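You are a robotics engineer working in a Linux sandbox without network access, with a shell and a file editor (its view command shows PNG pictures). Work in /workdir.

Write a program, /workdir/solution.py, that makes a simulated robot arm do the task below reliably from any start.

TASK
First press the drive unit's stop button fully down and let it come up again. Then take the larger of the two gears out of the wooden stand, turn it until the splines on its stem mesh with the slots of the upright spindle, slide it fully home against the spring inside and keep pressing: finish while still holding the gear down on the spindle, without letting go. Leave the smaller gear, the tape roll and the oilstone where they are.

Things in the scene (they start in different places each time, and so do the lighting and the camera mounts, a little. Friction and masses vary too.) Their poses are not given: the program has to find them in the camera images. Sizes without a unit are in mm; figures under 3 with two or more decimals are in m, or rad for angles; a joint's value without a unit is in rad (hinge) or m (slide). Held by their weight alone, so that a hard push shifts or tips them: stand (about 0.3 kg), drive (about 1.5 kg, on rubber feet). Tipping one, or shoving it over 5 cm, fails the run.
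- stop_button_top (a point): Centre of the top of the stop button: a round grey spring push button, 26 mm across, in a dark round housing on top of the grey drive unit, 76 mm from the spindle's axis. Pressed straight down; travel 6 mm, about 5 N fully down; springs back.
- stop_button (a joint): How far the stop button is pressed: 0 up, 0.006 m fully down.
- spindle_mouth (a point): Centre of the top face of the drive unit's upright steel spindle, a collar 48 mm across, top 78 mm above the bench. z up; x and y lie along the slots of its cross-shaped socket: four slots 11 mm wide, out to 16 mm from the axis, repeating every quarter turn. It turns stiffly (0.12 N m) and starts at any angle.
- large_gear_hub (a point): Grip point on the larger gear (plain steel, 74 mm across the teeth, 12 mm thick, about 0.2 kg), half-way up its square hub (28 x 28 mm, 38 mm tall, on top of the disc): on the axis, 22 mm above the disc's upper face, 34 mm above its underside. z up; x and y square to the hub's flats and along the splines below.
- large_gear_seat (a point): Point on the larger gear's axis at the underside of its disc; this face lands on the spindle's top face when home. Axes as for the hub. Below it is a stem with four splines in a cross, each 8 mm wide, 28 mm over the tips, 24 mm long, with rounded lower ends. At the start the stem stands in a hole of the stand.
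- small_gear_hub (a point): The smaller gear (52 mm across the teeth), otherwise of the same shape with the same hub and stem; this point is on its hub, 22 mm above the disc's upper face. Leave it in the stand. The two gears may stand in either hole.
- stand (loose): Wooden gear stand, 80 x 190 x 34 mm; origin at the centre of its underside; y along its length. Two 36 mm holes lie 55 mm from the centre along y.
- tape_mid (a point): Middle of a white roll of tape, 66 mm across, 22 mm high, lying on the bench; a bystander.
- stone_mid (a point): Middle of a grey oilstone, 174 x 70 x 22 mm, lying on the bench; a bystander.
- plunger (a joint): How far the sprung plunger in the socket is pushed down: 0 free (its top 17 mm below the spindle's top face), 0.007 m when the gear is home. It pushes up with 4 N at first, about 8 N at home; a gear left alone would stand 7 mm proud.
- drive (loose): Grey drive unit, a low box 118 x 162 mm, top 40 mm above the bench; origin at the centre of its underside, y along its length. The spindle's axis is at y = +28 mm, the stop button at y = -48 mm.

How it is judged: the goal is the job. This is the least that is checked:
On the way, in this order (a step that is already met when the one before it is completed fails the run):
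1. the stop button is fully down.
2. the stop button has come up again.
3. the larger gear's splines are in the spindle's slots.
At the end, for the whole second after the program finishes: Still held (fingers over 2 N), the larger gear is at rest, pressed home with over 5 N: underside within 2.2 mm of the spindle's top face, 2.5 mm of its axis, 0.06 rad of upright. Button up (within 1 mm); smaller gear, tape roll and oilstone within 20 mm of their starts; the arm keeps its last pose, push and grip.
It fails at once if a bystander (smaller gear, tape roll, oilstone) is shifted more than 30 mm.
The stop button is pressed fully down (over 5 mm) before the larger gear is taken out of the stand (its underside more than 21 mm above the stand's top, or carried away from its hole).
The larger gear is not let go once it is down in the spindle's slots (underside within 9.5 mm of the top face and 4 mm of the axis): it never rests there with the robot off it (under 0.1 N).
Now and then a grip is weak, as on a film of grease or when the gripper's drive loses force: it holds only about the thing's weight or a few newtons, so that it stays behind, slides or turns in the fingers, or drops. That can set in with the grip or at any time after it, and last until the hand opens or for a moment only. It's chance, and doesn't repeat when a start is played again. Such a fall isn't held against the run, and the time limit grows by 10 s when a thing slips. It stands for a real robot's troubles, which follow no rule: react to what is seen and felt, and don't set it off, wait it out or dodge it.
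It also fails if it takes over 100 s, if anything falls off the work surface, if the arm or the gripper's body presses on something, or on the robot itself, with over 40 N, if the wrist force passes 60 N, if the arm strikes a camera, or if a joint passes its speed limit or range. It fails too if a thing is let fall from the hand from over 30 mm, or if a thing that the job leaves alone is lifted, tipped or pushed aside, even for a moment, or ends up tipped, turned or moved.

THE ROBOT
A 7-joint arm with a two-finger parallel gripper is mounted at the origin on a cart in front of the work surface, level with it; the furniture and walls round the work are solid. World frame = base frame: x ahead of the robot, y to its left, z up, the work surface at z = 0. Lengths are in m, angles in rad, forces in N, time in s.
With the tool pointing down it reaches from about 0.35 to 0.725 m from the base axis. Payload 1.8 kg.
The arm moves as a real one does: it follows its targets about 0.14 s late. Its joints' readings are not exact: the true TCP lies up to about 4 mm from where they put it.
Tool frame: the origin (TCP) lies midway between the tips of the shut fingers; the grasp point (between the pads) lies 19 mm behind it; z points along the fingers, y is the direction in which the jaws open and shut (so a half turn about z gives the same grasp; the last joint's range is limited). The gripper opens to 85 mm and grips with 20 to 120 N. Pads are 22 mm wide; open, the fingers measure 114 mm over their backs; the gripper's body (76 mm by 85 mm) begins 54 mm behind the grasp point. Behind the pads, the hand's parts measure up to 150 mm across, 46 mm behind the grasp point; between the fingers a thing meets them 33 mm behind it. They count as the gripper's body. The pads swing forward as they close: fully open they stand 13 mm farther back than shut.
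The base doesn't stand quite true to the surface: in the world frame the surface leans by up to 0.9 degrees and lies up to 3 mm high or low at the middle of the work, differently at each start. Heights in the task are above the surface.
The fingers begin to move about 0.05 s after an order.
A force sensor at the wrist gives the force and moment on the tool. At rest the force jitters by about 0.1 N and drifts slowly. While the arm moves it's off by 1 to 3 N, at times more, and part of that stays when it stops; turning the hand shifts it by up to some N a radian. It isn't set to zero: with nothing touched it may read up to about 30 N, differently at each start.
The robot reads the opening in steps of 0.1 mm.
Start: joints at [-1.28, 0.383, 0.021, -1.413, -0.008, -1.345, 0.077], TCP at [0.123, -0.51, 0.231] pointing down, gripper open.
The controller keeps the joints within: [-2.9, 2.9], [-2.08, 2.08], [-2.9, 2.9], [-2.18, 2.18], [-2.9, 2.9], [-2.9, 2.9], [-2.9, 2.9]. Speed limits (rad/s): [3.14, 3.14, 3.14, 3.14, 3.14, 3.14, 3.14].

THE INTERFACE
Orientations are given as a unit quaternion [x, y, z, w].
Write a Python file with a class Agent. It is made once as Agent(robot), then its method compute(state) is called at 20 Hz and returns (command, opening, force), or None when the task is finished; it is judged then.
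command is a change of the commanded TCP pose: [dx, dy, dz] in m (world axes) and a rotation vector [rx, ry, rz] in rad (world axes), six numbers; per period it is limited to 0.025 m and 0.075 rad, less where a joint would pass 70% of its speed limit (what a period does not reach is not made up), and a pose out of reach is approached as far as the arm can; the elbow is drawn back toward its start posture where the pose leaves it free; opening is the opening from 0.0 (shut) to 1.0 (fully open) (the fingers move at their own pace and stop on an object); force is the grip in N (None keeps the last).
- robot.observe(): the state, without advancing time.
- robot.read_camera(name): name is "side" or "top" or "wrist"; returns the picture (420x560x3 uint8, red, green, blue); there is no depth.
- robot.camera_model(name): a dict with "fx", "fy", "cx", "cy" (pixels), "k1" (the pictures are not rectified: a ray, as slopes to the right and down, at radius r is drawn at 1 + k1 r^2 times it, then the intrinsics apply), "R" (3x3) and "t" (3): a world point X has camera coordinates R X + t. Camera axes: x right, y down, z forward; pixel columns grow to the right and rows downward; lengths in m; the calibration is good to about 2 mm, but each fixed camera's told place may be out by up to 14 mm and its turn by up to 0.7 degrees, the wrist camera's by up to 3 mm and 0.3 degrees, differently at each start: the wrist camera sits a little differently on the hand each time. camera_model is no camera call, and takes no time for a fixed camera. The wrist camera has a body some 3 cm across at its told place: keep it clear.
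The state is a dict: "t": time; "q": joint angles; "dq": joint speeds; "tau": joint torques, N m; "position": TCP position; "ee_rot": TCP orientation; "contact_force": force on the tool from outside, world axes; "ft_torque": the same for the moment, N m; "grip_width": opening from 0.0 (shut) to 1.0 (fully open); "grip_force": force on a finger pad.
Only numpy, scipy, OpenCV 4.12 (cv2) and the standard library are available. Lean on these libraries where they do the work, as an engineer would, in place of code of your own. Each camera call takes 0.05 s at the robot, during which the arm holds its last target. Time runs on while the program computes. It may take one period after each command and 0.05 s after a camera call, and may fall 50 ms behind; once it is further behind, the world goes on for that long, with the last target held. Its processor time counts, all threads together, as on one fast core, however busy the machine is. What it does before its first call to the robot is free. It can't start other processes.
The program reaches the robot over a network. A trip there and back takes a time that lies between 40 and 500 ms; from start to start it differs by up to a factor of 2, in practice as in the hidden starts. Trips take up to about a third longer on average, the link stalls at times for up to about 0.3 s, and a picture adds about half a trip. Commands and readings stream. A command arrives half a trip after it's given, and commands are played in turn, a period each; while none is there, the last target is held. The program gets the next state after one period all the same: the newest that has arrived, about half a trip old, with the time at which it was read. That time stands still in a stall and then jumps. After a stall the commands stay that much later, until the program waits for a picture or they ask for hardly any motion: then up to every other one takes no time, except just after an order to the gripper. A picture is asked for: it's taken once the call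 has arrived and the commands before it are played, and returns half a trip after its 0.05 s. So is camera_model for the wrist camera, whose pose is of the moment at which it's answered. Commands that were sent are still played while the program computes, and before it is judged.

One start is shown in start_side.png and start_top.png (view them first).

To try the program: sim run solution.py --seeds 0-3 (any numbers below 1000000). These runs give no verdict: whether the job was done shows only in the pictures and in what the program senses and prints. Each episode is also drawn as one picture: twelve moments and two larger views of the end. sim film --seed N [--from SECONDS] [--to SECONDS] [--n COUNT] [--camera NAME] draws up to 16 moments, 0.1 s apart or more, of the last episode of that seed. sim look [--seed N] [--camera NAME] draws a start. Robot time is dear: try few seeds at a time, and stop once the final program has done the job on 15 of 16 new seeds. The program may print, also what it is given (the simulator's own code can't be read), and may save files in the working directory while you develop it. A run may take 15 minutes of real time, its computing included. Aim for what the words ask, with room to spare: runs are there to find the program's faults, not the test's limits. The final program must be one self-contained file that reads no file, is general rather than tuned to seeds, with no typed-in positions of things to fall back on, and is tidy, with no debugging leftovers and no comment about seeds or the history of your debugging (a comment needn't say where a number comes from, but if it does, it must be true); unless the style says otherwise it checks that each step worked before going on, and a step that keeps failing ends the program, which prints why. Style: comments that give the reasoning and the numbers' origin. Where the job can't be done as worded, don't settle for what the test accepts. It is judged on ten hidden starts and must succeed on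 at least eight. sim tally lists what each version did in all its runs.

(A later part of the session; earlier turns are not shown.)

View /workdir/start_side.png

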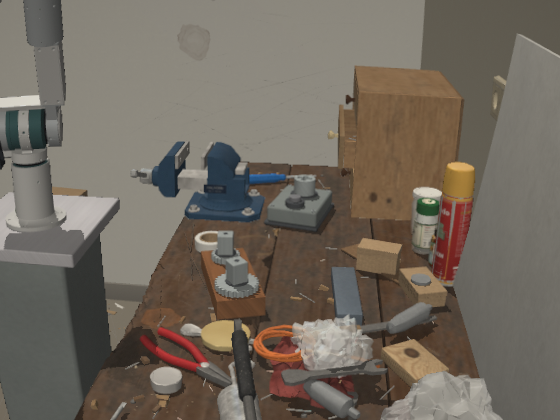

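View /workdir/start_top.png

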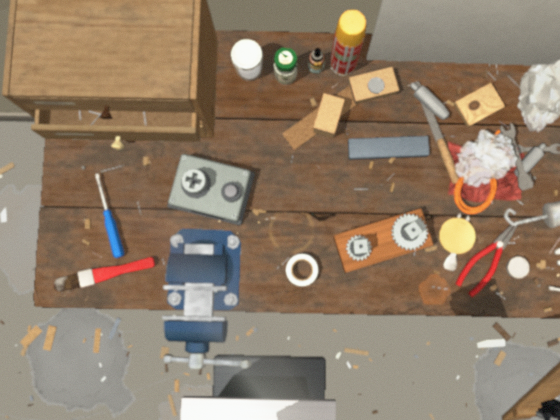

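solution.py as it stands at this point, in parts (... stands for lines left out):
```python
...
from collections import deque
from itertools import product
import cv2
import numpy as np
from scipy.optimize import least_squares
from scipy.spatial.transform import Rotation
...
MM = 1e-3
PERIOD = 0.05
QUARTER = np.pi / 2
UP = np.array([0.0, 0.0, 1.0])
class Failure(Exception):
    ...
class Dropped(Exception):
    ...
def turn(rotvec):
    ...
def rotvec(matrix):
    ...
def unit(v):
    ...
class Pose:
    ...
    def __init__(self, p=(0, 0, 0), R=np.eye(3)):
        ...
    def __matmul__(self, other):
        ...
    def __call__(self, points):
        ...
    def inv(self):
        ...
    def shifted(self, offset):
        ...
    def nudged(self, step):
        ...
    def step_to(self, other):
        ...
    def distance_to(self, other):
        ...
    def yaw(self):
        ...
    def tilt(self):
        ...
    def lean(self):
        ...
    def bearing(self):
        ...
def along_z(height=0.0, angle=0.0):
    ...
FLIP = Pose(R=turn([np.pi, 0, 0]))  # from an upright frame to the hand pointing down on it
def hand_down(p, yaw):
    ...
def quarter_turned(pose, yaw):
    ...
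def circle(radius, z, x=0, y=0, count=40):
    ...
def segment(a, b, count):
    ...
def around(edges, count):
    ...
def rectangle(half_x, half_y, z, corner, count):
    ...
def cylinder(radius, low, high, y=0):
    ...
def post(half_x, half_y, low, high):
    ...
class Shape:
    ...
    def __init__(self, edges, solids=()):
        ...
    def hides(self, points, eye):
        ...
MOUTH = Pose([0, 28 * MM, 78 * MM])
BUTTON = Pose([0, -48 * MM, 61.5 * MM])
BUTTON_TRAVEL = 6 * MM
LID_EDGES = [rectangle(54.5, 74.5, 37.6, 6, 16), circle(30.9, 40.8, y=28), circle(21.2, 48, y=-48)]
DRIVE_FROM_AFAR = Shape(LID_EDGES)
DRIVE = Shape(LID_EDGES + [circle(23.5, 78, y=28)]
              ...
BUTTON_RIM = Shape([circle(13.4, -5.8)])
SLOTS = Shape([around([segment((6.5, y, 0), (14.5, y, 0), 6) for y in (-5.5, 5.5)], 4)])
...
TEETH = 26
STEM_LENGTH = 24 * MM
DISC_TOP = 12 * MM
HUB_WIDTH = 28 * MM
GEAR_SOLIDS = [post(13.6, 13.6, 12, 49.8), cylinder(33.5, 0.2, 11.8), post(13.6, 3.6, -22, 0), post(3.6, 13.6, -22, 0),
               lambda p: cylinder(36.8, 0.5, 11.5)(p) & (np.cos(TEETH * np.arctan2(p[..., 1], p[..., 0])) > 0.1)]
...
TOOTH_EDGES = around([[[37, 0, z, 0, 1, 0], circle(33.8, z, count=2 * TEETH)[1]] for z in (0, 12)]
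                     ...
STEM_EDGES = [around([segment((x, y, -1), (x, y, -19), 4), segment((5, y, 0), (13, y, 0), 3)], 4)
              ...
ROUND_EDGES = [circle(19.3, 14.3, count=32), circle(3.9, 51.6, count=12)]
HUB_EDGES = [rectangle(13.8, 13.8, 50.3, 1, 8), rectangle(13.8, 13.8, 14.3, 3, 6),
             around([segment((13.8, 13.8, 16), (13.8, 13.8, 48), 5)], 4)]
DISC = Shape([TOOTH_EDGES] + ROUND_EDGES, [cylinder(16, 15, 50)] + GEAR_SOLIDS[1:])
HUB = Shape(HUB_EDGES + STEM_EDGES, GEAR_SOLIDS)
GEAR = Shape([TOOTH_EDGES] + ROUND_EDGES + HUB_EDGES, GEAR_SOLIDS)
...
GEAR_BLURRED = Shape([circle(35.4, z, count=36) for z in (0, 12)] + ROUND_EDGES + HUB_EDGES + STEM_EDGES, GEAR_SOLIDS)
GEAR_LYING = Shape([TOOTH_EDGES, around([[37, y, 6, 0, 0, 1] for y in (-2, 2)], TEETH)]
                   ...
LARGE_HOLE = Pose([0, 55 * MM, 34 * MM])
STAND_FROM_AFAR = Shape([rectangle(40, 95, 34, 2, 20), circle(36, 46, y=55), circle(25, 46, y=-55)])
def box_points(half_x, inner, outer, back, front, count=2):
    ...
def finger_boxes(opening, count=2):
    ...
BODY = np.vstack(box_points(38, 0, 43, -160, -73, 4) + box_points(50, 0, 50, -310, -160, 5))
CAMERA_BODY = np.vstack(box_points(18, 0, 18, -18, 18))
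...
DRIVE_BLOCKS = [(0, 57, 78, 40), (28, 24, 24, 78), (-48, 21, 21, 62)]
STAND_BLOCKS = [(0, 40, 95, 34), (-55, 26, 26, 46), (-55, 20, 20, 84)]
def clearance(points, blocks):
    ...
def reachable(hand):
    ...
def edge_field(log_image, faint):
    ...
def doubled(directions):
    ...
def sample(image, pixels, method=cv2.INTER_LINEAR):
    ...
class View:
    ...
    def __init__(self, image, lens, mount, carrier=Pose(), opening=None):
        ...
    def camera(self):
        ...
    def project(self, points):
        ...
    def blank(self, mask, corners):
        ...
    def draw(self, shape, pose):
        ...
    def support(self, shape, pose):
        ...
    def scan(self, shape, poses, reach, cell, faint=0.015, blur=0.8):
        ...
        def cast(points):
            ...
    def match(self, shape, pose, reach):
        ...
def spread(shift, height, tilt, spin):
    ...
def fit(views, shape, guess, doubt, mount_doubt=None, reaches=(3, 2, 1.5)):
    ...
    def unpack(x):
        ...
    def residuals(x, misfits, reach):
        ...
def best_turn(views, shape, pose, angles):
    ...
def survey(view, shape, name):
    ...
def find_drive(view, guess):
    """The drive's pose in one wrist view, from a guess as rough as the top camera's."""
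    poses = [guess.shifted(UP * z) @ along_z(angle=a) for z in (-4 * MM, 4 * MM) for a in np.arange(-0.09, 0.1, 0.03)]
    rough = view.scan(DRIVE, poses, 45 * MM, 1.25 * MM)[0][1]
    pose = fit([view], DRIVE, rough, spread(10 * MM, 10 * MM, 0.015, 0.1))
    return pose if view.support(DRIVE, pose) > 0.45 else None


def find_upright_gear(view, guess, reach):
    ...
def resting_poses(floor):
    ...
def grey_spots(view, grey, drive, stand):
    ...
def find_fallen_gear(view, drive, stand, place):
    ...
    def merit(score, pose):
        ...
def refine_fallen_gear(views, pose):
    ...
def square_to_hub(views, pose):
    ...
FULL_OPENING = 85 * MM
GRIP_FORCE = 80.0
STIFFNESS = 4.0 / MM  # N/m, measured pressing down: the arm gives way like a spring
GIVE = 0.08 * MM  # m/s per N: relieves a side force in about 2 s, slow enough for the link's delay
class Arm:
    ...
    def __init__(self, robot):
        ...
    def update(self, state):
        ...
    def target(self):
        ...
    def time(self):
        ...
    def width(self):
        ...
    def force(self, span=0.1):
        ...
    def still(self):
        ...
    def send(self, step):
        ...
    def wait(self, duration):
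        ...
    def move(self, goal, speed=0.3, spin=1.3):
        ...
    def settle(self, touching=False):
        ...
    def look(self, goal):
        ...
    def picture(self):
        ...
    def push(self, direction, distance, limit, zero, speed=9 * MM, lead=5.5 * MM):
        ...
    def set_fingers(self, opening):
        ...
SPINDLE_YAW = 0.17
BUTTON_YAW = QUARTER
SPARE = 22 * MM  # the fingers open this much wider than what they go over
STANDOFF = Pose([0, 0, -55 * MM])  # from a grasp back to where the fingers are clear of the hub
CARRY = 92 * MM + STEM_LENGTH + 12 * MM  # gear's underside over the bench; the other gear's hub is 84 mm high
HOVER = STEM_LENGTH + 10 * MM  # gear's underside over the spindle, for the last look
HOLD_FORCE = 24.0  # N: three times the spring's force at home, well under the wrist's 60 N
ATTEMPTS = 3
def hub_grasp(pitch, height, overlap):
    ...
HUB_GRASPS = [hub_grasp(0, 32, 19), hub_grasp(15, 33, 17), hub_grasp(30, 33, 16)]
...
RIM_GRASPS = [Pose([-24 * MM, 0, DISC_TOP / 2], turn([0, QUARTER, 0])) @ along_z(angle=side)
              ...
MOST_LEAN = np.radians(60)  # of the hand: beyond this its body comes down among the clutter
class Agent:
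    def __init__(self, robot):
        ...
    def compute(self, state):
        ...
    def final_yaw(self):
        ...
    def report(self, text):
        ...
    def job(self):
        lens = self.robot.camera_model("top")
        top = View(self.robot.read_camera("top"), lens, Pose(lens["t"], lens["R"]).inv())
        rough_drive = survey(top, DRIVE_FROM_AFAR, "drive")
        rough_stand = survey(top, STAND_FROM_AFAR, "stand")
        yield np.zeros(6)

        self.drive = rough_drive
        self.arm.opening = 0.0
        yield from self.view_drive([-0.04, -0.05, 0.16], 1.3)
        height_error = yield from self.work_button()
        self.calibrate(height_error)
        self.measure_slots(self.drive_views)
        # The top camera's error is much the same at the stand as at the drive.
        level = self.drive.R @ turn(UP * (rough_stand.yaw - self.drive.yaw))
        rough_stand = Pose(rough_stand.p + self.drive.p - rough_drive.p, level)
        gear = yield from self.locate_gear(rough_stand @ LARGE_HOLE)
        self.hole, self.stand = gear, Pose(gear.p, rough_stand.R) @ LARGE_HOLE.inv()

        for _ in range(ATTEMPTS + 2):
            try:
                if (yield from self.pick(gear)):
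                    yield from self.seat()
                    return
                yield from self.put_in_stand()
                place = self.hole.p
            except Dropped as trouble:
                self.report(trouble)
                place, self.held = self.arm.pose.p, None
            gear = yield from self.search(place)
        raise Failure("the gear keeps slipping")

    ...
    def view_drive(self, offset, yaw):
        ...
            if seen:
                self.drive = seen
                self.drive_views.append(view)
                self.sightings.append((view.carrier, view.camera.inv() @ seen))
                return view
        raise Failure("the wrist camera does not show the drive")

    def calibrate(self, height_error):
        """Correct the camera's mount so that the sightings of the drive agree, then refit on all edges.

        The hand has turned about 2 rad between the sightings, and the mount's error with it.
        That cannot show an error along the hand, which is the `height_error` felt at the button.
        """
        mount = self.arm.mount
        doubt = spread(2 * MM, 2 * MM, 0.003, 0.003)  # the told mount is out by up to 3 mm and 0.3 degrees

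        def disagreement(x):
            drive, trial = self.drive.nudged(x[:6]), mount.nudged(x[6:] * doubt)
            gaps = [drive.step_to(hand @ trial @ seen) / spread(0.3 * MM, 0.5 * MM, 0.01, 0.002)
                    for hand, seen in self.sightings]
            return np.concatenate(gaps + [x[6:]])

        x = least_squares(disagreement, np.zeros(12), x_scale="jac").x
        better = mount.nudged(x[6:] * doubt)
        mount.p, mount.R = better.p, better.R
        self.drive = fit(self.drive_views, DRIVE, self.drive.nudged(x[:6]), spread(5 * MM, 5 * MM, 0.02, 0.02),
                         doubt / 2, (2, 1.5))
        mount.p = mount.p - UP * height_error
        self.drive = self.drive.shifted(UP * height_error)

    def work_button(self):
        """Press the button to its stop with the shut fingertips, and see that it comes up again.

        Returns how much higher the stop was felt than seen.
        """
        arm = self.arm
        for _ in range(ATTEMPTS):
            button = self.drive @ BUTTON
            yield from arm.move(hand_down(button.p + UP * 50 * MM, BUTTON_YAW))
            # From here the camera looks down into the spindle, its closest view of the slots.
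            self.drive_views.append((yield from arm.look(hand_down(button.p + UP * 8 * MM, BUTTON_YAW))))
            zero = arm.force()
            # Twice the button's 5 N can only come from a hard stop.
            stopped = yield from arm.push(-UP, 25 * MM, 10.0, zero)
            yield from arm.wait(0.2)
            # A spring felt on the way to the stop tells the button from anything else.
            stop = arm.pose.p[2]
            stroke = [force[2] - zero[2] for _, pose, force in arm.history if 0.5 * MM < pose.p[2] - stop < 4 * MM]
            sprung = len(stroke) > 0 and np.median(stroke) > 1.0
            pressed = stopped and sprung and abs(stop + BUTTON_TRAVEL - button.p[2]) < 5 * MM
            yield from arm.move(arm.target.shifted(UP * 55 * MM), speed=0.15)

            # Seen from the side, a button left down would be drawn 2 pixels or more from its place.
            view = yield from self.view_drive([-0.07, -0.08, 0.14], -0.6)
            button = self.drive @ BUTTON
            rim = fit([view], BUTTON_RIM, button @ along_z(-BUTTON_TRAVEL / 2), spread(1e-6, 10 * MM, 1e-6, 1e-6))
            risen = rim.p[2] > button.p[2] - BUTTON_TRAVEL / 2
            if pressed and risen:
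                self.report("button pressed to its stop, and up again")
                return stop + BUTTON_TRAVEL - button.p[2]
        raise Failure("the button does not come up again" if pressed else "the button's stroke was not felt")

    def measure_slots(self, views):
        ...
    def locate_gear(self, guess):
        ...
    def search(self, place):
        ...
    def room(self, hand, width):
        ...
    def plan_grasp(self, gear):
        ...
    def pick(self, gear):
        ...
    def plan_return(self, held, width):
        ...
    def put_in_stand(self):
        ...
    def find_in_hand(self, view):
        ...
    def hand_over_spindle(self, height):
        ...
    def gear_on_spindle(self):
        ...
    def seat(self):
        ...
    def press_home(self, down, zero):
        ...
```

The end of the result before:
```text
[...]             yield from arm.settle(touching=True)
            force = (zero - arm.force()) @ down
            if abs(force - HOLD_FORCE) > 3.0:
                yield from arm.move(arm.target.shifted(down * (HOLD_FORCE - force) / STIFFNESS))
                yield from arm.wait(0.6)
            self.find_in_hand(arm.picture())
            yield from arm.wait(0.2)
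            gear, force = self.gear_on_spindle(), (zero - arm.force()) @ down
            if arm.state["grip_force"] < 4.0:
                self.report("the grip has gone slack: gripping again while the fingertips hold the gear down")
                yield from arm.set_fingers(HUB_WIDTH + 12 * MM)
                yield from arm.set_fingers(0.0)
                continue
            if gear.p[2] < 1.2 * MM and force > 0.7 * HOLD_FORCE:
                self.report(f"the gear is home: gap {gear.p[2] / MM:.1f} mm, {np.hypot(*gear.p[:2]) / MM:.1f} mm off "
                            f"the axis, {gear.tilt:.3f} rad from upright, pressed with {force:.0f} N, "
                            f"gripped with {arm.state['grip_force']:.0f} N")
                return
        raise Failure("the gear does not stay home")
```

```bash
cd /workdir && time sim run solution.py --seeds 100-103
```

```text
seed 100: ran (49.38 s, 0.74 s of it while the program computed)
  peaks (forces smoothed over 0.04 s; joint_speed as a share of its limit): {'wrist_N': 23.16, 'joint_speed': 0.36}
  printed:
     19.5 s  button pressed to its stop, and up again
     19.5 s  slots seen at 40.8 degrees to the drive (lead 0.90)
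     34.9 s  the gear is lifted
     43.5 s  the splines are in the slots
     47.6 s  the gear is home: gap -1.1 mm, 0.9 mm off the axis, 0.003 rad from upright, pressed with 23 N, gripped with 85 N
seed 101: ran (55.14 s, 0.92 s of it while the program computed)
  peaks (forces smoothed over 0.04 s; joint_speed as a share of its limit): {'wrist_N': 21.05, 'joint_speed': 0.36}
  printed:
     30.6 s  button pressed to its stop, and up again
     30.6 s  slots seen at 72.0 degrees to the drive (lead 0.50)
     43.0 s  the gear is lifted
     50.2 s  the splines are in the slots
     53.5 s  the gear is home: gap 0.2 mm, 0.5 mm off the axis, 0.006 rad from upright, pressed with 21 N, gripped with 74 N
seed 102: ran (45.16 s, 0.7 s of it while the program computed)
  peaks (forces smoothed over 0.04 s; joint_speed as a share of its limit): {'wrist_N': 22.64, 'joint_speed': 0.36}
  printed:
     18.0 s  button pressed to its stop, and up again
     18.0 s  slots seen at 41.1 degrees to the drive (lead 0.92)
     32.4 s  the gear is lifted
     39.9 s  the splines are in the slots
     43.5 s  the gear is home: gap -1.0 mm, 1.0 mm off the axis, 0.004 rad from upright, pressed with 24 N, gripped with 85 N
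seed 103: ran (46.63 s, 0.82 s of it while the program computed)
  peaks (forces smoothed over 0.04 s; joint_speed as a share of its limit): {'wrist_N': 22.46, 'joint_speed': 0.36}
  printed:
     17.9 s  button pressed to its stop, and up again
     17.9 s  slots seen at 30.0 degrees to the drive (lead 0.83)
     33.9 s  the gear is lifted
     41.4 s  the splines are in the slots
     45.0 s  the gear is home: gap -0.2 mm, 1.6 mm off the axis, 0.006 rad from upright, pressed with 24 N, gripped with 86 N
seed 100 drawn, picture: /workdir/pics/film_30_100.png
seed 101 drawn, picture: /workdir/pics/film_30_101.png
seed 102 drawn, picture: /workdir/pics/film_30_102.png
seed 103 drawn, picture: /workdir/pics/film_30_103.png
4 run

real	1m22.504s
user	0m0.026s
sys	0m0.004s
```

View /workdir/pics/film_30_101.png

View /workdir/pics/film_30_100.png

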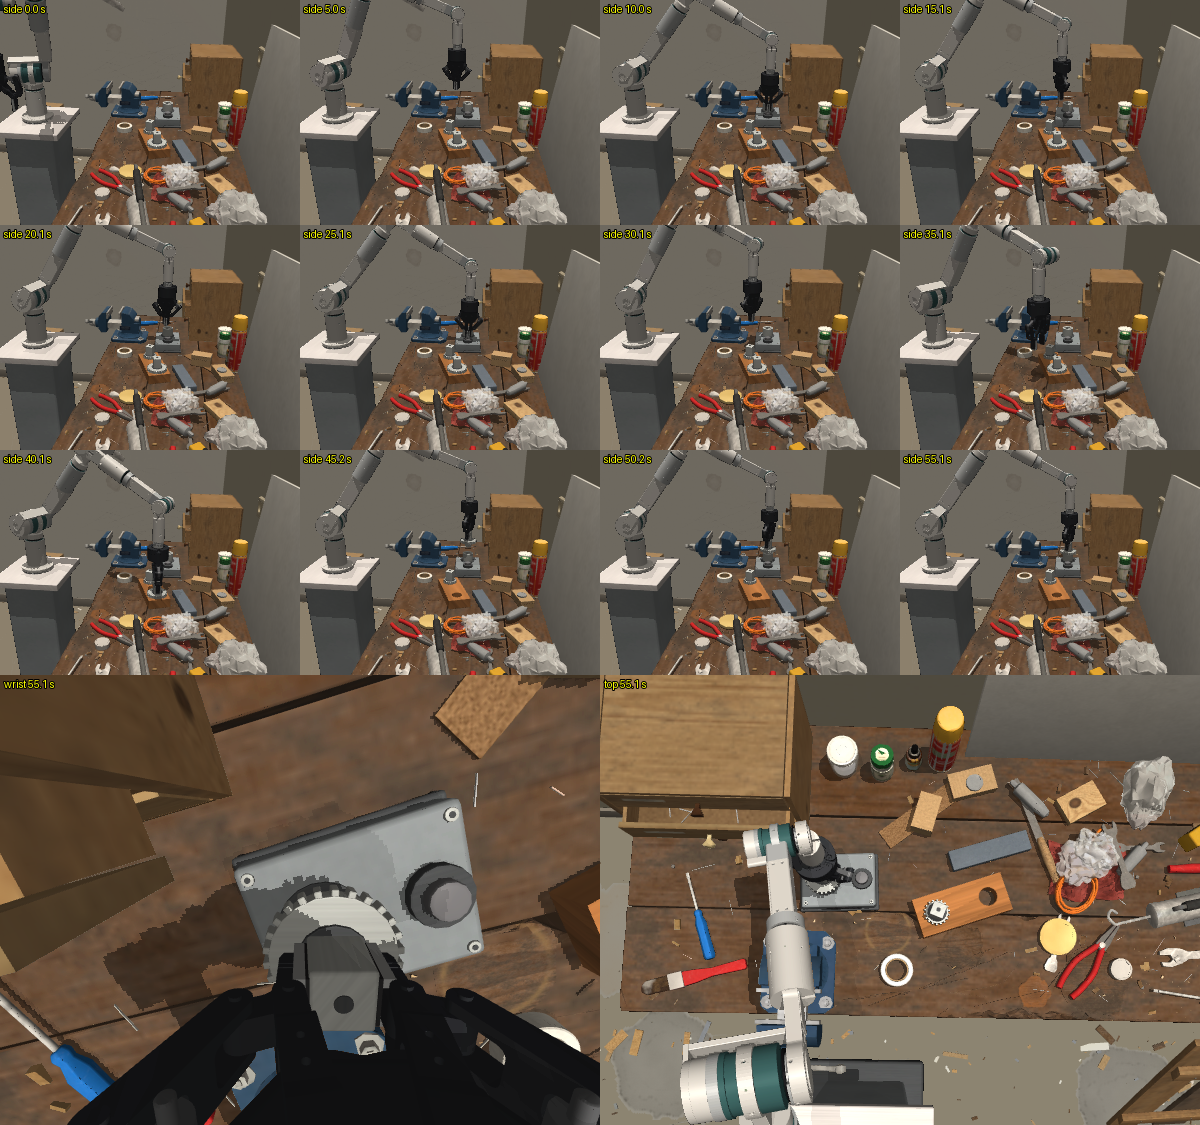

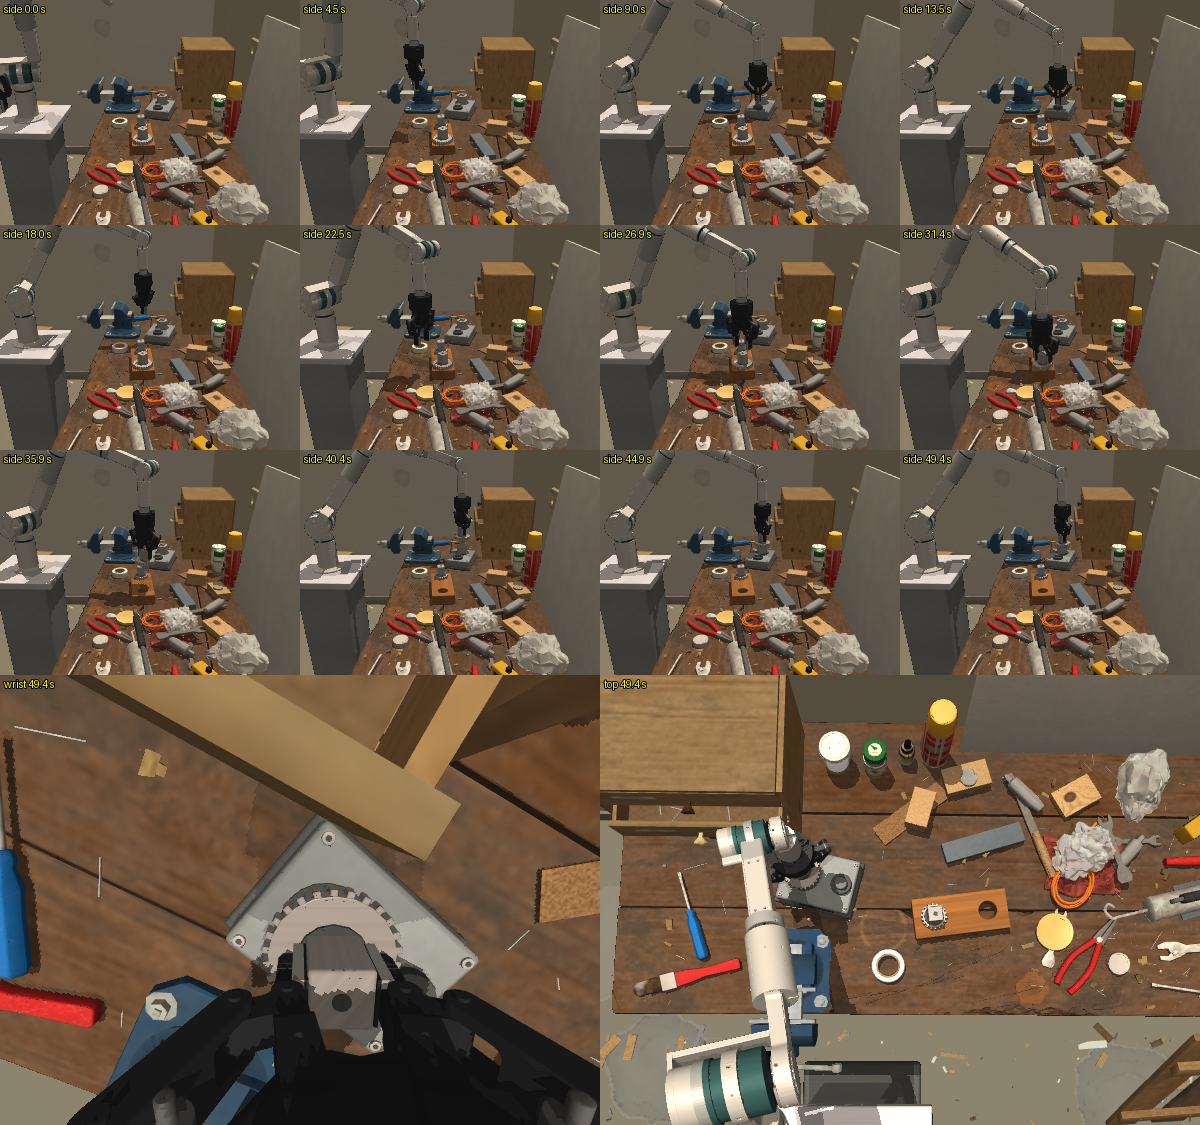

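```bash
cd /workdir && cat > dev/x6.py <<'E'

def _stop(self, h): raise Failure("dev stop")
_Agent.calibrate = _stop
E
cat dev/solution_dbg.py dev/suffix.py dev/x6.py > dev/rec.py; sim run dev/rec.py --seeds 101; cat dev/v.py
```

```text
seed 101: ran (33.0 s, 0.72 s of it while the program computed)
  peaks (forces smoothed over 0.04 s; joint_speed as a share of its limit): {'wrist_N': 20.66, 'joint_speed': 0.36}
  printed:
     18.4 s  DBG rim 0.6 height -1.1 stroke 3.8
     31.5 s  DBG rim 0.5 height -0.5 stroke 3.8
     31.5 s  button pressed to its stop, and up again
     31.5 s  giving up: dev stop
    tag 135707 mount corr [0. 0. 0.] [0. 0. 0.] cpu [0.51 0.08 0.08]
seed 101 drawn, picture: /workdir/pics/film_31_101.png
1 run
import sys; sys.path[:0]=['/workdir','/workdir/dev']
import pickle
from solution import *
np.set_printoptions(precision=2, suppress=True, linewidth=170)
hp=lambda st:Pose(st['position'],Rotation.from_quat(st['ee_rot']).as_matrix())
def load(tag):
    D=pickle.load(open(f'/workdir/data/run_{tag}.pkl','rb')); mount=Pose(*D['mount'])
    D['V']=[View(im,D['lens'],mount,hp(st),st['grip_width']*.085) if n=='wrist' else View(im,m,Pose(m['t'],m['R']).inv()) for n,im,st,m in D['pics']]
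    return D
def sheet(I,n=3,f='m.png'):
    I=list(I)
    while len(I)%n: I.append(I[0]*0)
    cv2.imwrite('/workdir/'+f,np.vstack([np.hstack(I[i:i+n]) for i in range(0,len(I),n)]))
def trace(D,a,b,k=3):
    f0=None
    for st,p,o,_ in D['log'][::k]:
        if a<st['t']<b:
            if f0 is None: f0=st['contact_force']
            print('%.2f'%st['t'],p*1000,st['position']*1000,st['contact_force']-f0,'%.1f %.1f'%(st['grip_width']*85,st['grip_force']))
if __name__=='__main__':
    D=load(sys.argv[1]); print([round(p[2]['t'],1) for p in D['pics']])
    sheet([p[1][...,::-1] for p in D['pics'][1:]][-12:])
    if len(sys.argv)>2: trace(D,*map(float,sys.argv[2:4]))
def ov(D,i,sh,p,r=70,k=4):
    v=D['V'][i]; px=v.draw(sh,p)[1]; c=np.clip(px.mean(0).astype(int)-r,0,[560-2*r,420-2*r])
    o=cv2.resize(D['pics'][i][1][c[1]:c[1]+2*r,c[0]:c[0]+2*r,::-1],None,fx=k,fy=k,interpolation=cv2.INTER_CUBIC)
    for a in (px-c)*k+(k-1)/2: cv2.circle(o,tuple(np.round(a).astype(int)),1,(0,0,255),-1)
    return o
```

```bash
cd /workdir && python3 -c "
import sys; sys.path.insert(0,'dev')
from v import *
D=pickle.load(open('data/run_135707.pkl','rb')); print([round(p[2]['t'],1) for p in D['pics']])
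trace(D,9,16,2)"
```

```text
[0.7, 6.8, 10.2, 11.6, 18.4, 23.8, 31.5]
9.17 [602.11  -9.14  65.19] [600.93  -9.13  64.45] [0. 0. 0.] 0.0 0.0
9.27 [602.11  -9.14  65.19] [600.79  -9.14  64.34] [-0.12 -0.01 -0.08] 0.0 0.0
9.38 [602.11  -9.14  65.19] [600.6   -9.22  64.23] [-0.39 -0.02 -0.17] 0.0 0.0
10.22 [601.42  -9.16  64.73] [602.12  -9.18  65.19] [-0.2  -0.24  0.02] 0.0 0.0
10.32 [601.42  -9.16  64.73] [602.13  -9.2   65.19] [-0.13 -0.18  0.02] 0.0 0.0
10.43 [601.42  -9.16  64.73] [602.13  -9.21  65.2 ] [-0.08 -0.16  0.05] 0.0 0.0
10.52 [601.42  -9.16  64.73] [602.13  -9.21  65.2 ] [-0.12 -0.17 -0.01] 0.0 0.0
10.59 [601.42  -9.16  64.73] [602.14  -9.28  65.21] [-0.1  -0.09  0.02] 0.0 0.0
10.70 [601.42  -9.16  64.73] [602.13  -9.2   65.2 ] [-0.17 -0.06 -0.13] 0.0 0.0
10.82 [601.42  -9.16  64.73] [602.13  -9.18  65.2 ] [-0.14 -0.13 -0.14] 0.0 0.0
10.90 [601.42  -9.16  64.73] [602.13  -9.18  65.2 ] [-0.1  -0.17 -0.19] 0.0 0.0
10.97 [601.42  -9.16  64.73] [602.13  -9.17  65.2 ] [-0.11 -0.07 -0.1 ] 0.0 0.0
11.12 [602.11  -9.17  64.74] [602.13  -9.18  65.2 ] [-0.09 -0.07 -0.  ] 0.0 0.0
11.70 [602.11  -9.17  63.84] [602.13  -9.19  65.2 ] [-0.26 -0.17 -0.07] 0.0 0.0
11.82 [602.11  -9.17  62.94] [602.14  -9.21  65.2 ] [-0.2  -0.16 -0.  ] 0.0 0.0
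11.91 [602.11  -9.17  62.04] [602.13  -9.21  65.2 ] [-0.2  -0.07 -0.11] 0.0 0.0
11.98 [602.11  -9.17  61.14] [602.13  -9.21  65.19] [-0.19 -0.08  0.04] 0.0 0.0
12.09 [602.11  -9.17  60.24] [602.22  -9.28  64.78] [-0.29 -0.17  0.07] 0.0 0.0
12.21 [602.11  -9.17  59.34] [602.39  -9.18  63.94] [-0.33 -0.16 -0.1 ] 0.0 0.0
12.31 [602.11  -9.17  58.44] [602.56  -9.17  63.16] [ 0.13 -0.25 -0.2 ] 0.0 0.0
12.41 [602.11  -9.17  57.54] [602.62  -9.19  62.69] [-0.24  0.18  1.49] -0.0 0.7
12.50 [602.11  -9.17  56.64] [602.63  -9.19  62.02] [-0.27  0.03  1.78] -0.0 0.9
12.58 [602.11  -9.17  55.9 ] [602.65  -9.2   61.4 ] [-0.3  -0.01  2.15] -0.0 1.1
12.71 [602.11  -9.17  55.07] [602.67  -9.21  60.45] [-0.57  0.05  2.83] -0.0 1.3
12.82 [602.11  -9.17  54.17] [602.74  -9.21  59.56] [-1.22  0.25  3.14] -0.0 1.6
12.90 [602.11  -9.17  53.3 ] [602.76  -9.22  58.68] [-1.44  0.28  3.61] -0.0 1.9
13.00 [602.11  -9.17  52.4 ] [602.77  -9.23  57.62] [-1.34  0.27  4.26] -0.0 2.2
13.11 [602.11  -9.17  51.5 ] [602.79  -9.25  56.69] [-1.34  0.33  6.28] -0.0 3.5
13.19 [602.11  -9.17  51.13] [602.82  -9.25  56.63] [-2.01  0.38  8.13] -0.0 4.1
13.31 [602.11  -9.17  51.09] [602.87  -9.24  56.54] [-3.3   0.34 11.12] -0.0 5.6
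13.40 [602.11  -9.17  51.09] [602.9   -9.25  56.46] [-4.1   0.35 13.69] -0.0 6.9
13.47 [602.11  -9.17  51.09] [602.92  -9.26  56.4 ] [-4.88  0.35 15.61] -0.0 7.9
13.60 [602.11  -9.17  54.6 ] [602.96  -9.25  56.33] [-6.05  0.27 18.42] -0.0 9.2
13.69 [602.11  -9.17  63.51] [602.97  -9.25  56.31] [-6.38  0.22 19.18] -0.0 9.6
13.81 [602.11  -9.17  75.42] [602.96  -9.25  56.29] [-6.26  0.34 19.51] -0.0 9.8
13.88 [602.11  -9.17  87.94] [602.96  -9.25  56.29] [-6.12  0.36 19.6 ] -0.0 9.9
13.96 [602.11  -9.17  98.66] [602.94  -9.25  56.3 ] [-5.79  0.45 19.31] -0.0 9.7
14.11 [602.11  -9.17 105.16] [602.74  -9.2   56.65] [-0.32 -0.65  8.28] -0.0 4.0
14.22 [602.03  -9.21 106.12] [602.36  -9.27  61.36] [2.22 1.17 1.47] 0.0 1.0
14.31 [601.38  -9.5  106.38] [598.23  -9.99  70.71] [-0.6  -0.43 -0.51] 0.0 0.0
14.40 [600.15 -10.06 106.87] [600.08  -9.33  83.24] [ 0.56 -0.89  0.46] 0.0 0.0
14.52 [598.37 -10.86 107.58] [602.09  -9.35  97.02] [-0.1   0.13  0.24] 0.0 0.0
14.57 [596.11 -11.87 108.48] [602.24  -9.58 100.83] [-0.76  0.13  0.72] 0.0 0.0
14.65 [593.41 -13.09 109.56] [602.16 -10.2  104.11] [-0.37 -0.35  0.31] 0.0 0.0
14.79 [590.32 -14.47 110.79] [601.37  -8.1  105.49] [-0.46  0.33 -0.32] 0.0 0.0
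14.88 [586.91 -16.01 112.15] [600.93  -8.87 106.72] [-0.04  0.3   0.01] 0.0 0.0
15.00 [583.22 -17.67 113.62] [600.14 -10.68 108.73] [ 0.24  0.19 -0.81] 0.0 0.0
15.06 [579.31 -19.43 115.18] [599.4  -11.03 109.81] [-0.02 -0.21  0.38] 0.0 0.0
15.19 [575.23 -21.26 116.81] [596.13 -12.31 111.28] [-0.03  0.25 -0.4 ] 0.0 0.0
15.32 [571.02 -23.15 118.49] [592.32 -14.   112.82] [-0.43 -0.02  0.09] 0.0 0.0
15.38 [566.75 -25.07 120.19] [590.08 -14.97 113.72] [-0.33 -0.2   0.12] 0.0 0.0
15.51 [562.47 -27.   121.9 ] [585.54 -16.97 115.55] [ 0.27 -0.06 -0.07] 0.0 0.0
15.61 [558.23 -28.9  123.59] [581.65 -18.67 117.11] [-0.05  0.18 -0.05] 0.0 0.0
15.71 [554.08 -30.77 125.24] [577.59 -20.46 118.75] [ 0.13 -0.23 -0.27] 0.0 0.0
15.82 [550.08 -32.57 126.84] [573.07 -22.45 120.57] [-0.5  -0.28 -0.36] 0.0 0.0
15.91 [546.27 -34.28 128.36] [569.19 -24.17 122.13] [-1.   -0.32 -0.03] 0.0 0.0
```

```bash
cd /workdir && cat > /tmp/a.py <<'E'
import sys; sys.path.insert(0,'dev')
from v import *
D=load('135707'); V=D['V']
rd=survey(V[0],DRIVE_FROM_AFAR,'d'); print('rough',rd.p*1e3,rd.yaw)
d=Pose(*D['drive']); print('final',d.p*1e3,d.yaw,d.R[:,2]*100)
I=[]
for i,g in ((1,rd),(1,d),(4,d),(6,d)):
    s=find_drive(V[i],g); print(i,s.p*1e3,s.yaw,s.R[:,2]*100,V[i].support(DRIVE,s),(s@BUTTON).p*1e3)
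    I.append(ov(D,i,DRIVE,s,r=120,k=3))
sheet(I,2)
E
python3 /tmp/a.py
```

View /workdir/m.png

```text
rough [598.5  40.    0. ] 0.05235987755982989
final [599.31  41.14   1.28] 0.038668918292448194 [-1.62  0.16 99.99]
1 [599.31  37.94  -4.82] 0.047873967602514556 [ 0.87  1.44 99.99] 0.7095218195145558 [602.15  -9.12  57.34]
1 [600.52  39.11   1.1 ] 0.03814613125688394 [-1.9   1.02 99.98] 0.9176420708329766 [601.17  -8.23  63.11]
4 [599.37  41.09   1.39] 0.03842898913474658 [-1.69  0.21 99.99] 0.9309116181351993 [600.17  -6.74  63.01]
6 [599.33  41.19   1.23] 0.03880394262981338 [-1.72  0.1  99.99] 0.9299973062691317 [600.14  -6.72  62.8 ]
```

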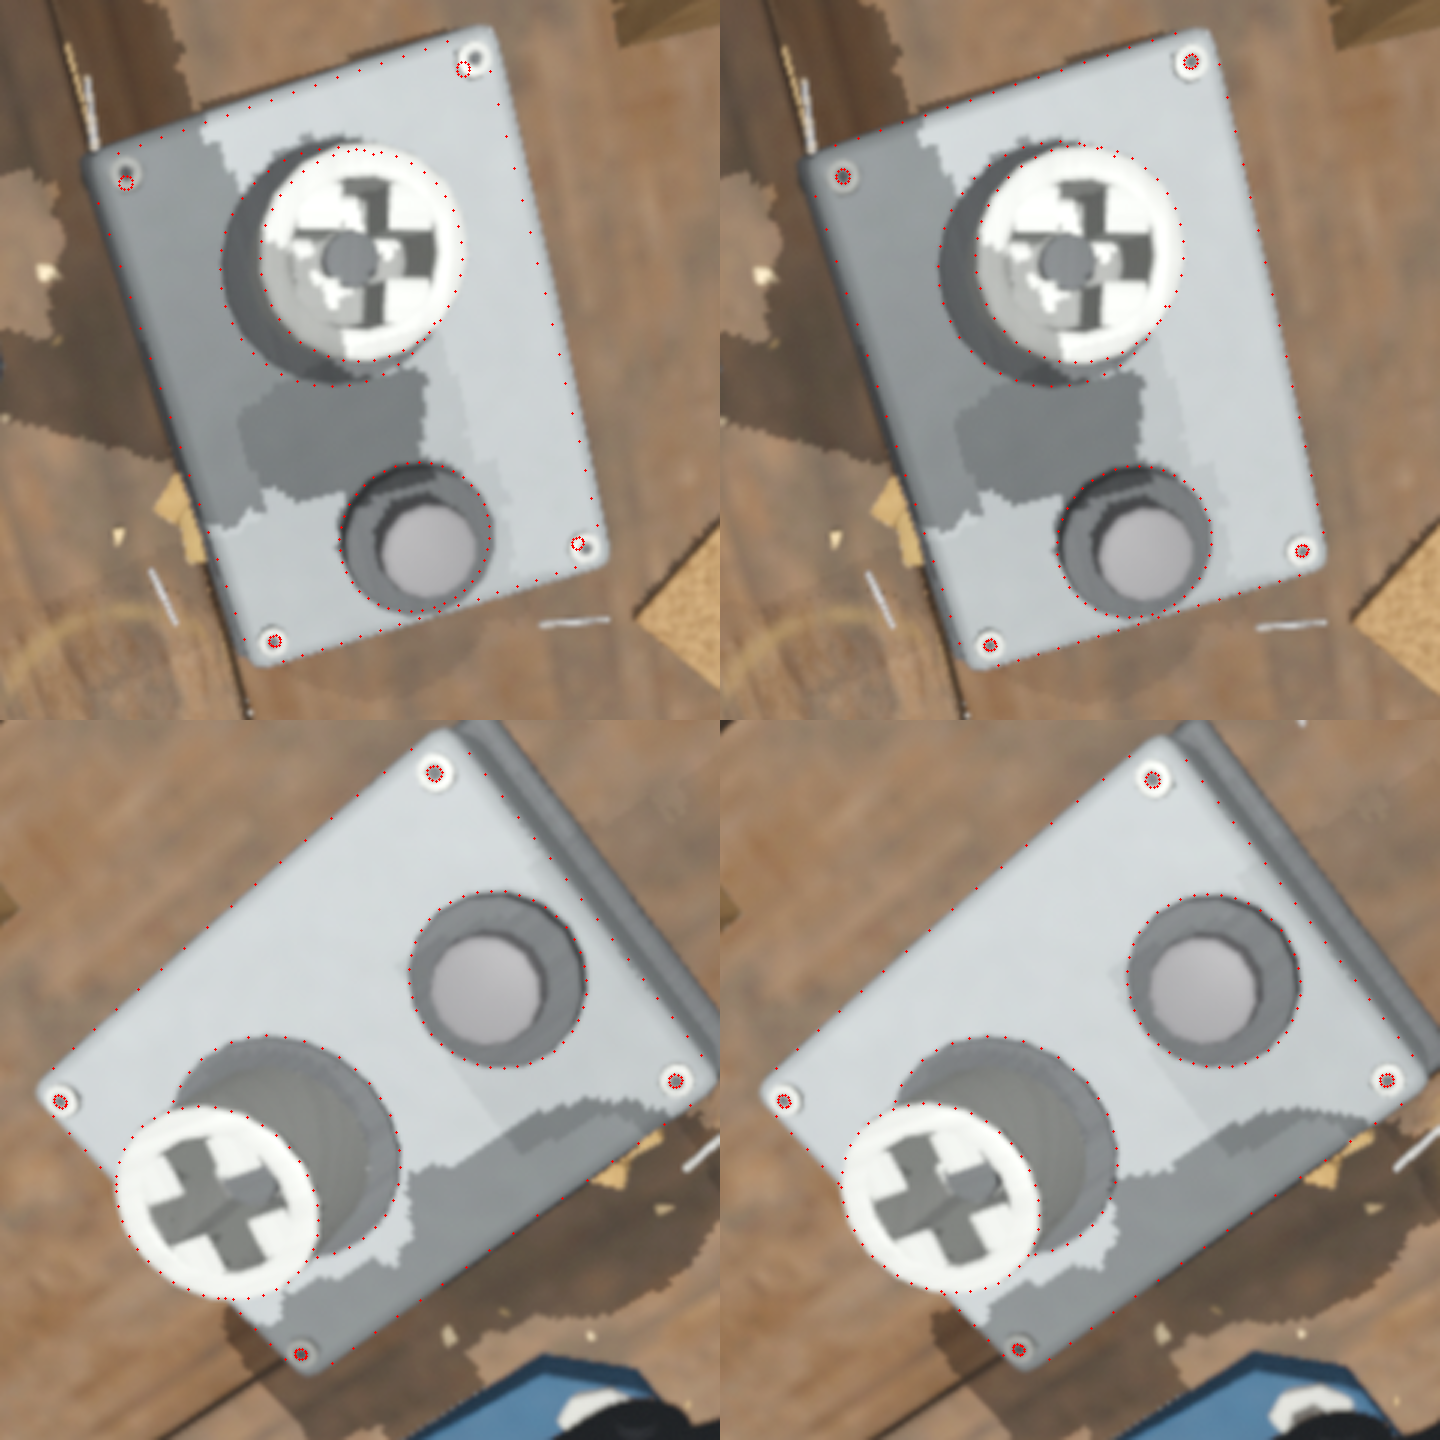

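```bash
cd /workdir && cat > /tmp/b.py <<'E'
import sys,glob,os,time; sys.path.insert(0,'dev')
from v import *
def new(view,guess):
    fits=[]
    for z in (-5*MM,0,5*MM):
        poses=[guess.shifted(UP*z)@along_z(angle=a) for a in np.arange(-0.09,0.1,0.03)]
        rough=view.scan(DRIVE,poses,45*MM,1.25*MM)[0][1]
        fits.append(fit([view],DRIVE,rough,spread(10*MM,10*MM,0.015,0.1)))
    return fits
for f in sorted(glob.glob('data/run_*.pkl'),key=os.path.getmtime):
    D=pickle.load(open(f,'rb'))
    if 'mount0' not in D: continue
    mount=Pose(*D['mount0'])
    n,im,st,m=D['pics'][0]; top=View(im,m,Pose(m['t'],m['R']).inv())
    rd=survey(top,DRIVE_FROM_AFAR,'d')
    for n,im,st,m in D['pics'][1:3]:
        if st['position'][2]<0.12: continue
        v=View(im,D['lens'],mount,hp(st),st['grip_width']*.085)
        t0=time.process_time(); o=find_drive(v,rd); t1=time.process_time(); N=new(v,rd); t2=time.process_time()
        print(f[9:15],'old z %5.1f s %.2f (%.2fs) |'%(o.p[2]*1e3,v.support(DRIVE,o),t1-t0),' '.join('z %5.1f s %.2f'%(p.p[2]*1e3,v.support(DRIVE,p)) for p in N),'(%.2fs)'%(t2-t1))
E
python3 /tmp/b.py
```

```text
231304 old z   6.3 s 0.89 (0.06s) | z  -3.4 s 0.54 z   1.5 s 0.65 z   6.3 s 0.89 (0.11s)
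060082 old z   0.9 s 0.85 (0.06s) | z  -2.1 s 0.70 z   0.8 s 0.85 z   0.9 s 0.85 (0.12s)
174307 old z   6.4 s 0.90 (0.05s) | z  -1.7 s 0.55 z   6.3 s 0.89 z   6.4 s 0.90 (0.11s)
142198 old z   3.3 s 0.90 (0.05s) | z  -1.6 s 0.63 z   3.2 s 0.90 z   3.3 s 0.90 (0.11s)
148506 old z   1.2 s 0.90 (0.05s) | z  -3.9 s 0.59 z   1.2 s 0.90 z   1.2 s 0.90 (0.11s)
067863 old z   5.8 s 0.91 (0.05s) | z  -2.7 s 0.61 z   1.9 s 0.70 z   5.8 s 0.91 (0.11s)
002121 old z   1.9 s 0.91 (0.05s) | z  -4.9 s 0.58 z   1.9 s 0.91 z   1.9 s 0.91 (0.11s)
002121 old z   1.9 s 0.91 (0.05s) | z  -5.1 s 0.60 z   1.9 s 0.91 z   1.9 s 0.91 (0.11s)
019704 old z   1.3 s 0.89 (0.05s) | z  -4.7 s 0.65 z   1.2 s 0.89 z   1.2 s 0.89 (0.11s)
004886 old z   2.4 s 0.90 (0.05s) | z  -2.4 s 0.65 z   2.4 s 0.90 z   2.5 s 0.90 (0.12s)
030260 old z   1.3 s 0.88 (0.06s) | z   1.2 s 0.88 z   1.3 s 0.88 z   1.3 s 0.88 (0.11s)
035598 old z   5.3 s 0.87 (0.05s) | z  -3.5 s 0.54 z   4.6 s 0.86 z   5.3 s 0.87 (0.11s)
066897 old z   0.6 s 0.92 (0.05s) | z   0.2 s 0.91 z   0.6 s 0.92 z   4.0 s 0.75 (0.10s)
042044 old z   2.3 s 0.90 (0.05s) | z  -3.3 s 0.60 z   2.3 s 0.90 z   2.3 s 0.90 (0.10s)
099748 old z  -1.8 s 0.92 (0.06s) | z  -1.8 s 0.92 z  -1.8 s 0.93 z   2.2 s 0.70 (0.12s)
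099748 old z  -1.9 s 0.92 (0.06s) | z  -1.9 s 0.92 z  -1.8 s 0.92 z   2.5 s 0.70 (0.11s)
135707 old z  -4.8 s 0.71 (0.06s) | z   1.1 s 0.91 z   1.2 s 0.91 z   1.3 s 0.91 (0.12s)
```

```bash
cd /workdir && python3 - <<'E'
s=open('solution.py').read()
def rep(a,b):
    global s
    assert s.count(a)==1,(a,s.count(a))
    s=s.replace(a,b)
rep('''    poses = [guess.shifted(UP * z) @ along_z(angle=a) for z in (-4 * MM, 4 * MM) for a in np.arange(-0.09, 0.1, 0.03)]
    rough = view.scan(DRIVE, poses, 45 * MM, 1.25 * MM)[0][1]
    pose = fit([view], DRIVE, rough, spread(10 * MM, 10 * MM, 0.015, 0.1))
    return pose''','''    # Started more than about 3 mm too high or low, a fit can settle on the wrong edges, so several heights are tried.
    fits = []
    for z in np.arange(-8, 9, 4) * MM:
        poses = [guess.shifted(UP * z) @ along_z(angle=a) for a in np.arange(-0.09, 0.1, 0.03)]
        rough = view.scan(DRIVE, poses, 45 * MM, 1.25 * MM)[0][1]
        fits.append(fit([view], DRIVE, rough, spread(10 * MM, 10 * MM, 0.015, 0.1)))
    pose = max(fits, key=lambda trial: view.support(DRIVE, trial))
    return pose''')
rep('''        height_error = yield from self.work_button()
        self.calibrate(height_error)
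''','''        button_height = yield from self.work_button()
        self.calibrate(button_height)
''')
rep('def calibrate(self, height_error):','def calibrate(self, button_height):')
rep('''        That cannot show an error along the hand, which is the `height_error` felt at the button.
''','''        That cannot show an error along the hand, which is found from the `button_height` that was felt.
''')
rep('''        mount.p = mount.p - UP * height_error
''','''        height_error = button_height - (self.drive @ BUTTON).p[2]
        mount.p = mount.p - UP * height_error
''')
rep('''        Returns how much higher the stop was felt than seen.
''','''        Returns the height of the button's top, as felt.
''')
rep('''            pressed = stopped and sprung and abs(stop + BUTTON_TRAVEL - button.p[2]) < 5 * MM
''','')
rep('''            if pressed and risen:
                self.report("button pressed to its stop, and up again")
                return stop + BUTTON_TRAVEL - button.p[2]
        raise Failure("the button does not come up again" if pressed else "the button's stroke was not felt")
''','''            # The housing's top is 7.5 mm below the button's stop; the camera's heights are good to about 4 mm.
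            pressed = stopped and sprung and abs(stop + BUTTON_TRAVEL - button.p[2]) < 6 * MM
            if pressed and risen:
                self.report("button pressed to its stop, and up again")
                return stop + BUTTON_TRAVEL
            self.report("the button has not come up again" if pressed else "the button's stroke was not felt")
        raise Failure("the button cannot be worked")
''')
open('solution.py','w').write(s)
E
awk 'length>120{print FILENAME": "FNR": "length": "$0}' solution.py
cat > /tmp/c.py <<'E'
import sys,glob,os,time; sys.path.insert(0,'dev')
from v import *
for f in sorted(glob.glob('data/run_*.pkl'),key=os.path.getmtime):
    D=pickle.load(open(f,'rb'))
    if 'mount0' not in D: continue
    mount=Pose(*D['mount0'])
    n,im,st,m=D['pics'][0]; top=View(im,m,Pose(m['t'],m['R']).inv())
    g=survey(top,DRIVE_FROM_AFAR,'d'); out=[]
    for n,im,st,m in D['pics'][1:5]:
        if st['position'][2]<0.135 or st['t']>22.5 or st['grip_width']>0.1: continue
        v=View(im,D['lens'],mount,hp(st),st['grip_width']*.085)
        t0=time.process_time(); g=find_drive(v,g); t1=time.process_time()
        out.append('%s s %.2f (%.2fs)'%((g@BUTTON).p*1e3,v.support(DRIVE,g),t1-t0))
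    stop=min(l[0]['position'][2] for l in D['log'] if l[0]['t']<18)
    print(f[9:15],'felt %.1f'%(stop*1e3+6),' | '.join(out))
E
python3 /tmp/c.py
```

```text
231304 felt 66.8 [575.99 -19.    67.38] s 0.89 (0.17s) | [574.66 -17.09  68.01] s 0.91 (0.17s)
060082 felt 61.8 [564.31 -21.67  62.42] s 0.85 (0.17s) | [568.15 -20.62  63.32] s 0.89 (0.17s)
174307 felt 66.0 [580.77  26.95  68.38] s 0.90 (0.19s) | [579.84  27.73  68.3 ] s 0.89 (0.19s)
142198 felt 64.1 [573.18   5.21  65.18] s 0.90 (0.18s) | [573.84   5.29  65.48] s 0.87 (0.17s)
148506 felt 66.1 [590.33  12.54  62.97] s 0.90 (0.19s) | [591.1   11.84  63.59] s 0.90 (0.19s)
067863 felt 65.9 [581.59  -9.8   67.38] s 0.91 (0.19s) | [581.02 -10.    68.1 ] s 0.94 (0.19s)
002121 felt 63.1 [582.21  68.78  63.52] s 0.91 (0.19s) | [582.32  67.74  63.59] s 0.91 (0.19s)
019704 felt 62.9 [591.13  64.34  62.81] s 0.89 (0.19s) | [594.99  67.59  63.77] s 0.92 (0.18s)
004886 felt 63.7 [562.65 -16.56  63.36] s 0.90 (0.20s) | [560.75 -13.95  63.41] s 0.91 (0.20s)
030260 felt 64.1 [606.78  17.84  62.59] s 0.88 (0.18s) | [607.17  13.54  62.52] s 0.91 (0.17s)
035598 felt 66.4 [579.6   11.13  66.56] s 0.87 (0.16s) | [581.54  11.91  66.71] s 0.90 (0.17s)
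066897 felt 62.1 [605.07 -15.45  62.32] s 0.92 (0.16s) | [604.   -16.95  63.09] s 0.93 (0.15s)
042044 felt 65.1 [589.96 -30.06  63.77] s 0.90 (0.19s) | [592.41 -23.21  63.73] s 0.91 (0.17s)
099748 felt 60.6 [556.7   10.97  59.83] s 0.93 (0.19s) | [556.48   8.31  59.72] s 0.92 (0.18s) | [553.42  11.23  59.52] s 0.93 (0.20s)
135707 felt 62.3 [601.31  -8.28  63.12] s 0.91 (0.19s) | [600.17  -6.76  63.19] s 0.93 (0.19s)
```

```bash
cd /workdir && python3 - <<'E'
s=open('solution.py').read()
a="            # The housing's top is 7.5 mm below the button's stop; the camera's heights are good to about 4 mm.\n"
assert a in s
s=s.replace(a,"            # The stop must also lie where the picture puts it; the camera's heights are good to about 4 mm.\n")
open('solution.py','w').write(s)
E
sim run solution.py --seeds 104-107
```

```text
seed 104: ran (43.86 s, 1.07 s of it while the program computed)
  peaks (forces smoothed over 0.04 s; joint_speed as a share of its limit): {'wrist_N': 22.07, 'joint_speed': 0.36}
  printed:
     19.8 s  button pressed to its stop, and up again
     19.8 s  slots seen at 79.9 degrees to the drive (lead 0.82)
     32.0 s  the gear is lifted
     38.7 s  the splines are in the slots
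     42.2 s  the gear is home: gap -0.2 mm, 0.6 mm off the axis, 0.002 rad from upright, pressed with 24 N, gripped with 85 N
seed 105: ran (46.12 s, 1.11 s of it while the program computed)
  peaks (forces smoothed over 0.04 s; joint_speed as a share of its limit): {'wrist_N': 20.74, 'joint_speed': 0.36}
  printed:
     19.2 s  button pressed to its stop, and up again
     19.2 s  slots seen at 81.6 degrees to the drive (lead 0.78)
     31.2 s  the gear is lifted
     40.8 s  the splines are in the slots
     44.4 s  the gear is home: gap -0.7 mm, 0.7 mm off the axis, 0.001 rad from upright, pressed with 22 N, gripped with 85 N
seed 106: ran (44.38 s, 1.04 s of it while the program computed)
  peaks (forces smoothed over 0.04 s; joint_speed as a share of its limit): {'wrist_N': 21.19, 'joint_speed': 0.37}
  printed:
     17.5 s  button pressed to its stop, and up again
     17.5 s  slots seen at 39.9 degrees to the drive (lead 0.92)
     30.8 s  the gear is lifted
     39.5 s  the splines are in the slots
     42.8 s  the gear is home: gap -0.7 mm, 1.1 mm off the axis, 0.005 rad from upright, pressed with 23 N, gripped with 85 N
seed 107: ran (45.61 s, 1.06 s of it while the program computed)
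  peaks (forces smoothed over 0.04 s; joint_speed as a share of its limit): {'wrist_N': 20.94, 'joint_speed': 0.36}
  printed:
     20.6 s  button pressed to its stop, and up again
     20.6 s  slots seen at -0.6 degrees to the drive (lead 0.91)
     32.0 s  the gear is lifted
     40.5 s  the splines are in the slots
     44.0 s  the gear is home: gap -0.7 mm, 0.7 mm off the axis, 0.006 rad from upright, pressed with 22 N, gripped with 85 N
seed 104 drawn, picture: /workdir/pics/film_35_104.png
seed 105 drawn, picture: /workdir/pics/film_35_105.png
seed 106 drawn, picture: /workdir/pics/film_35_106.png
seed 107 drawn, picture: /workdir/pics/film_35_107.png
4 run
```

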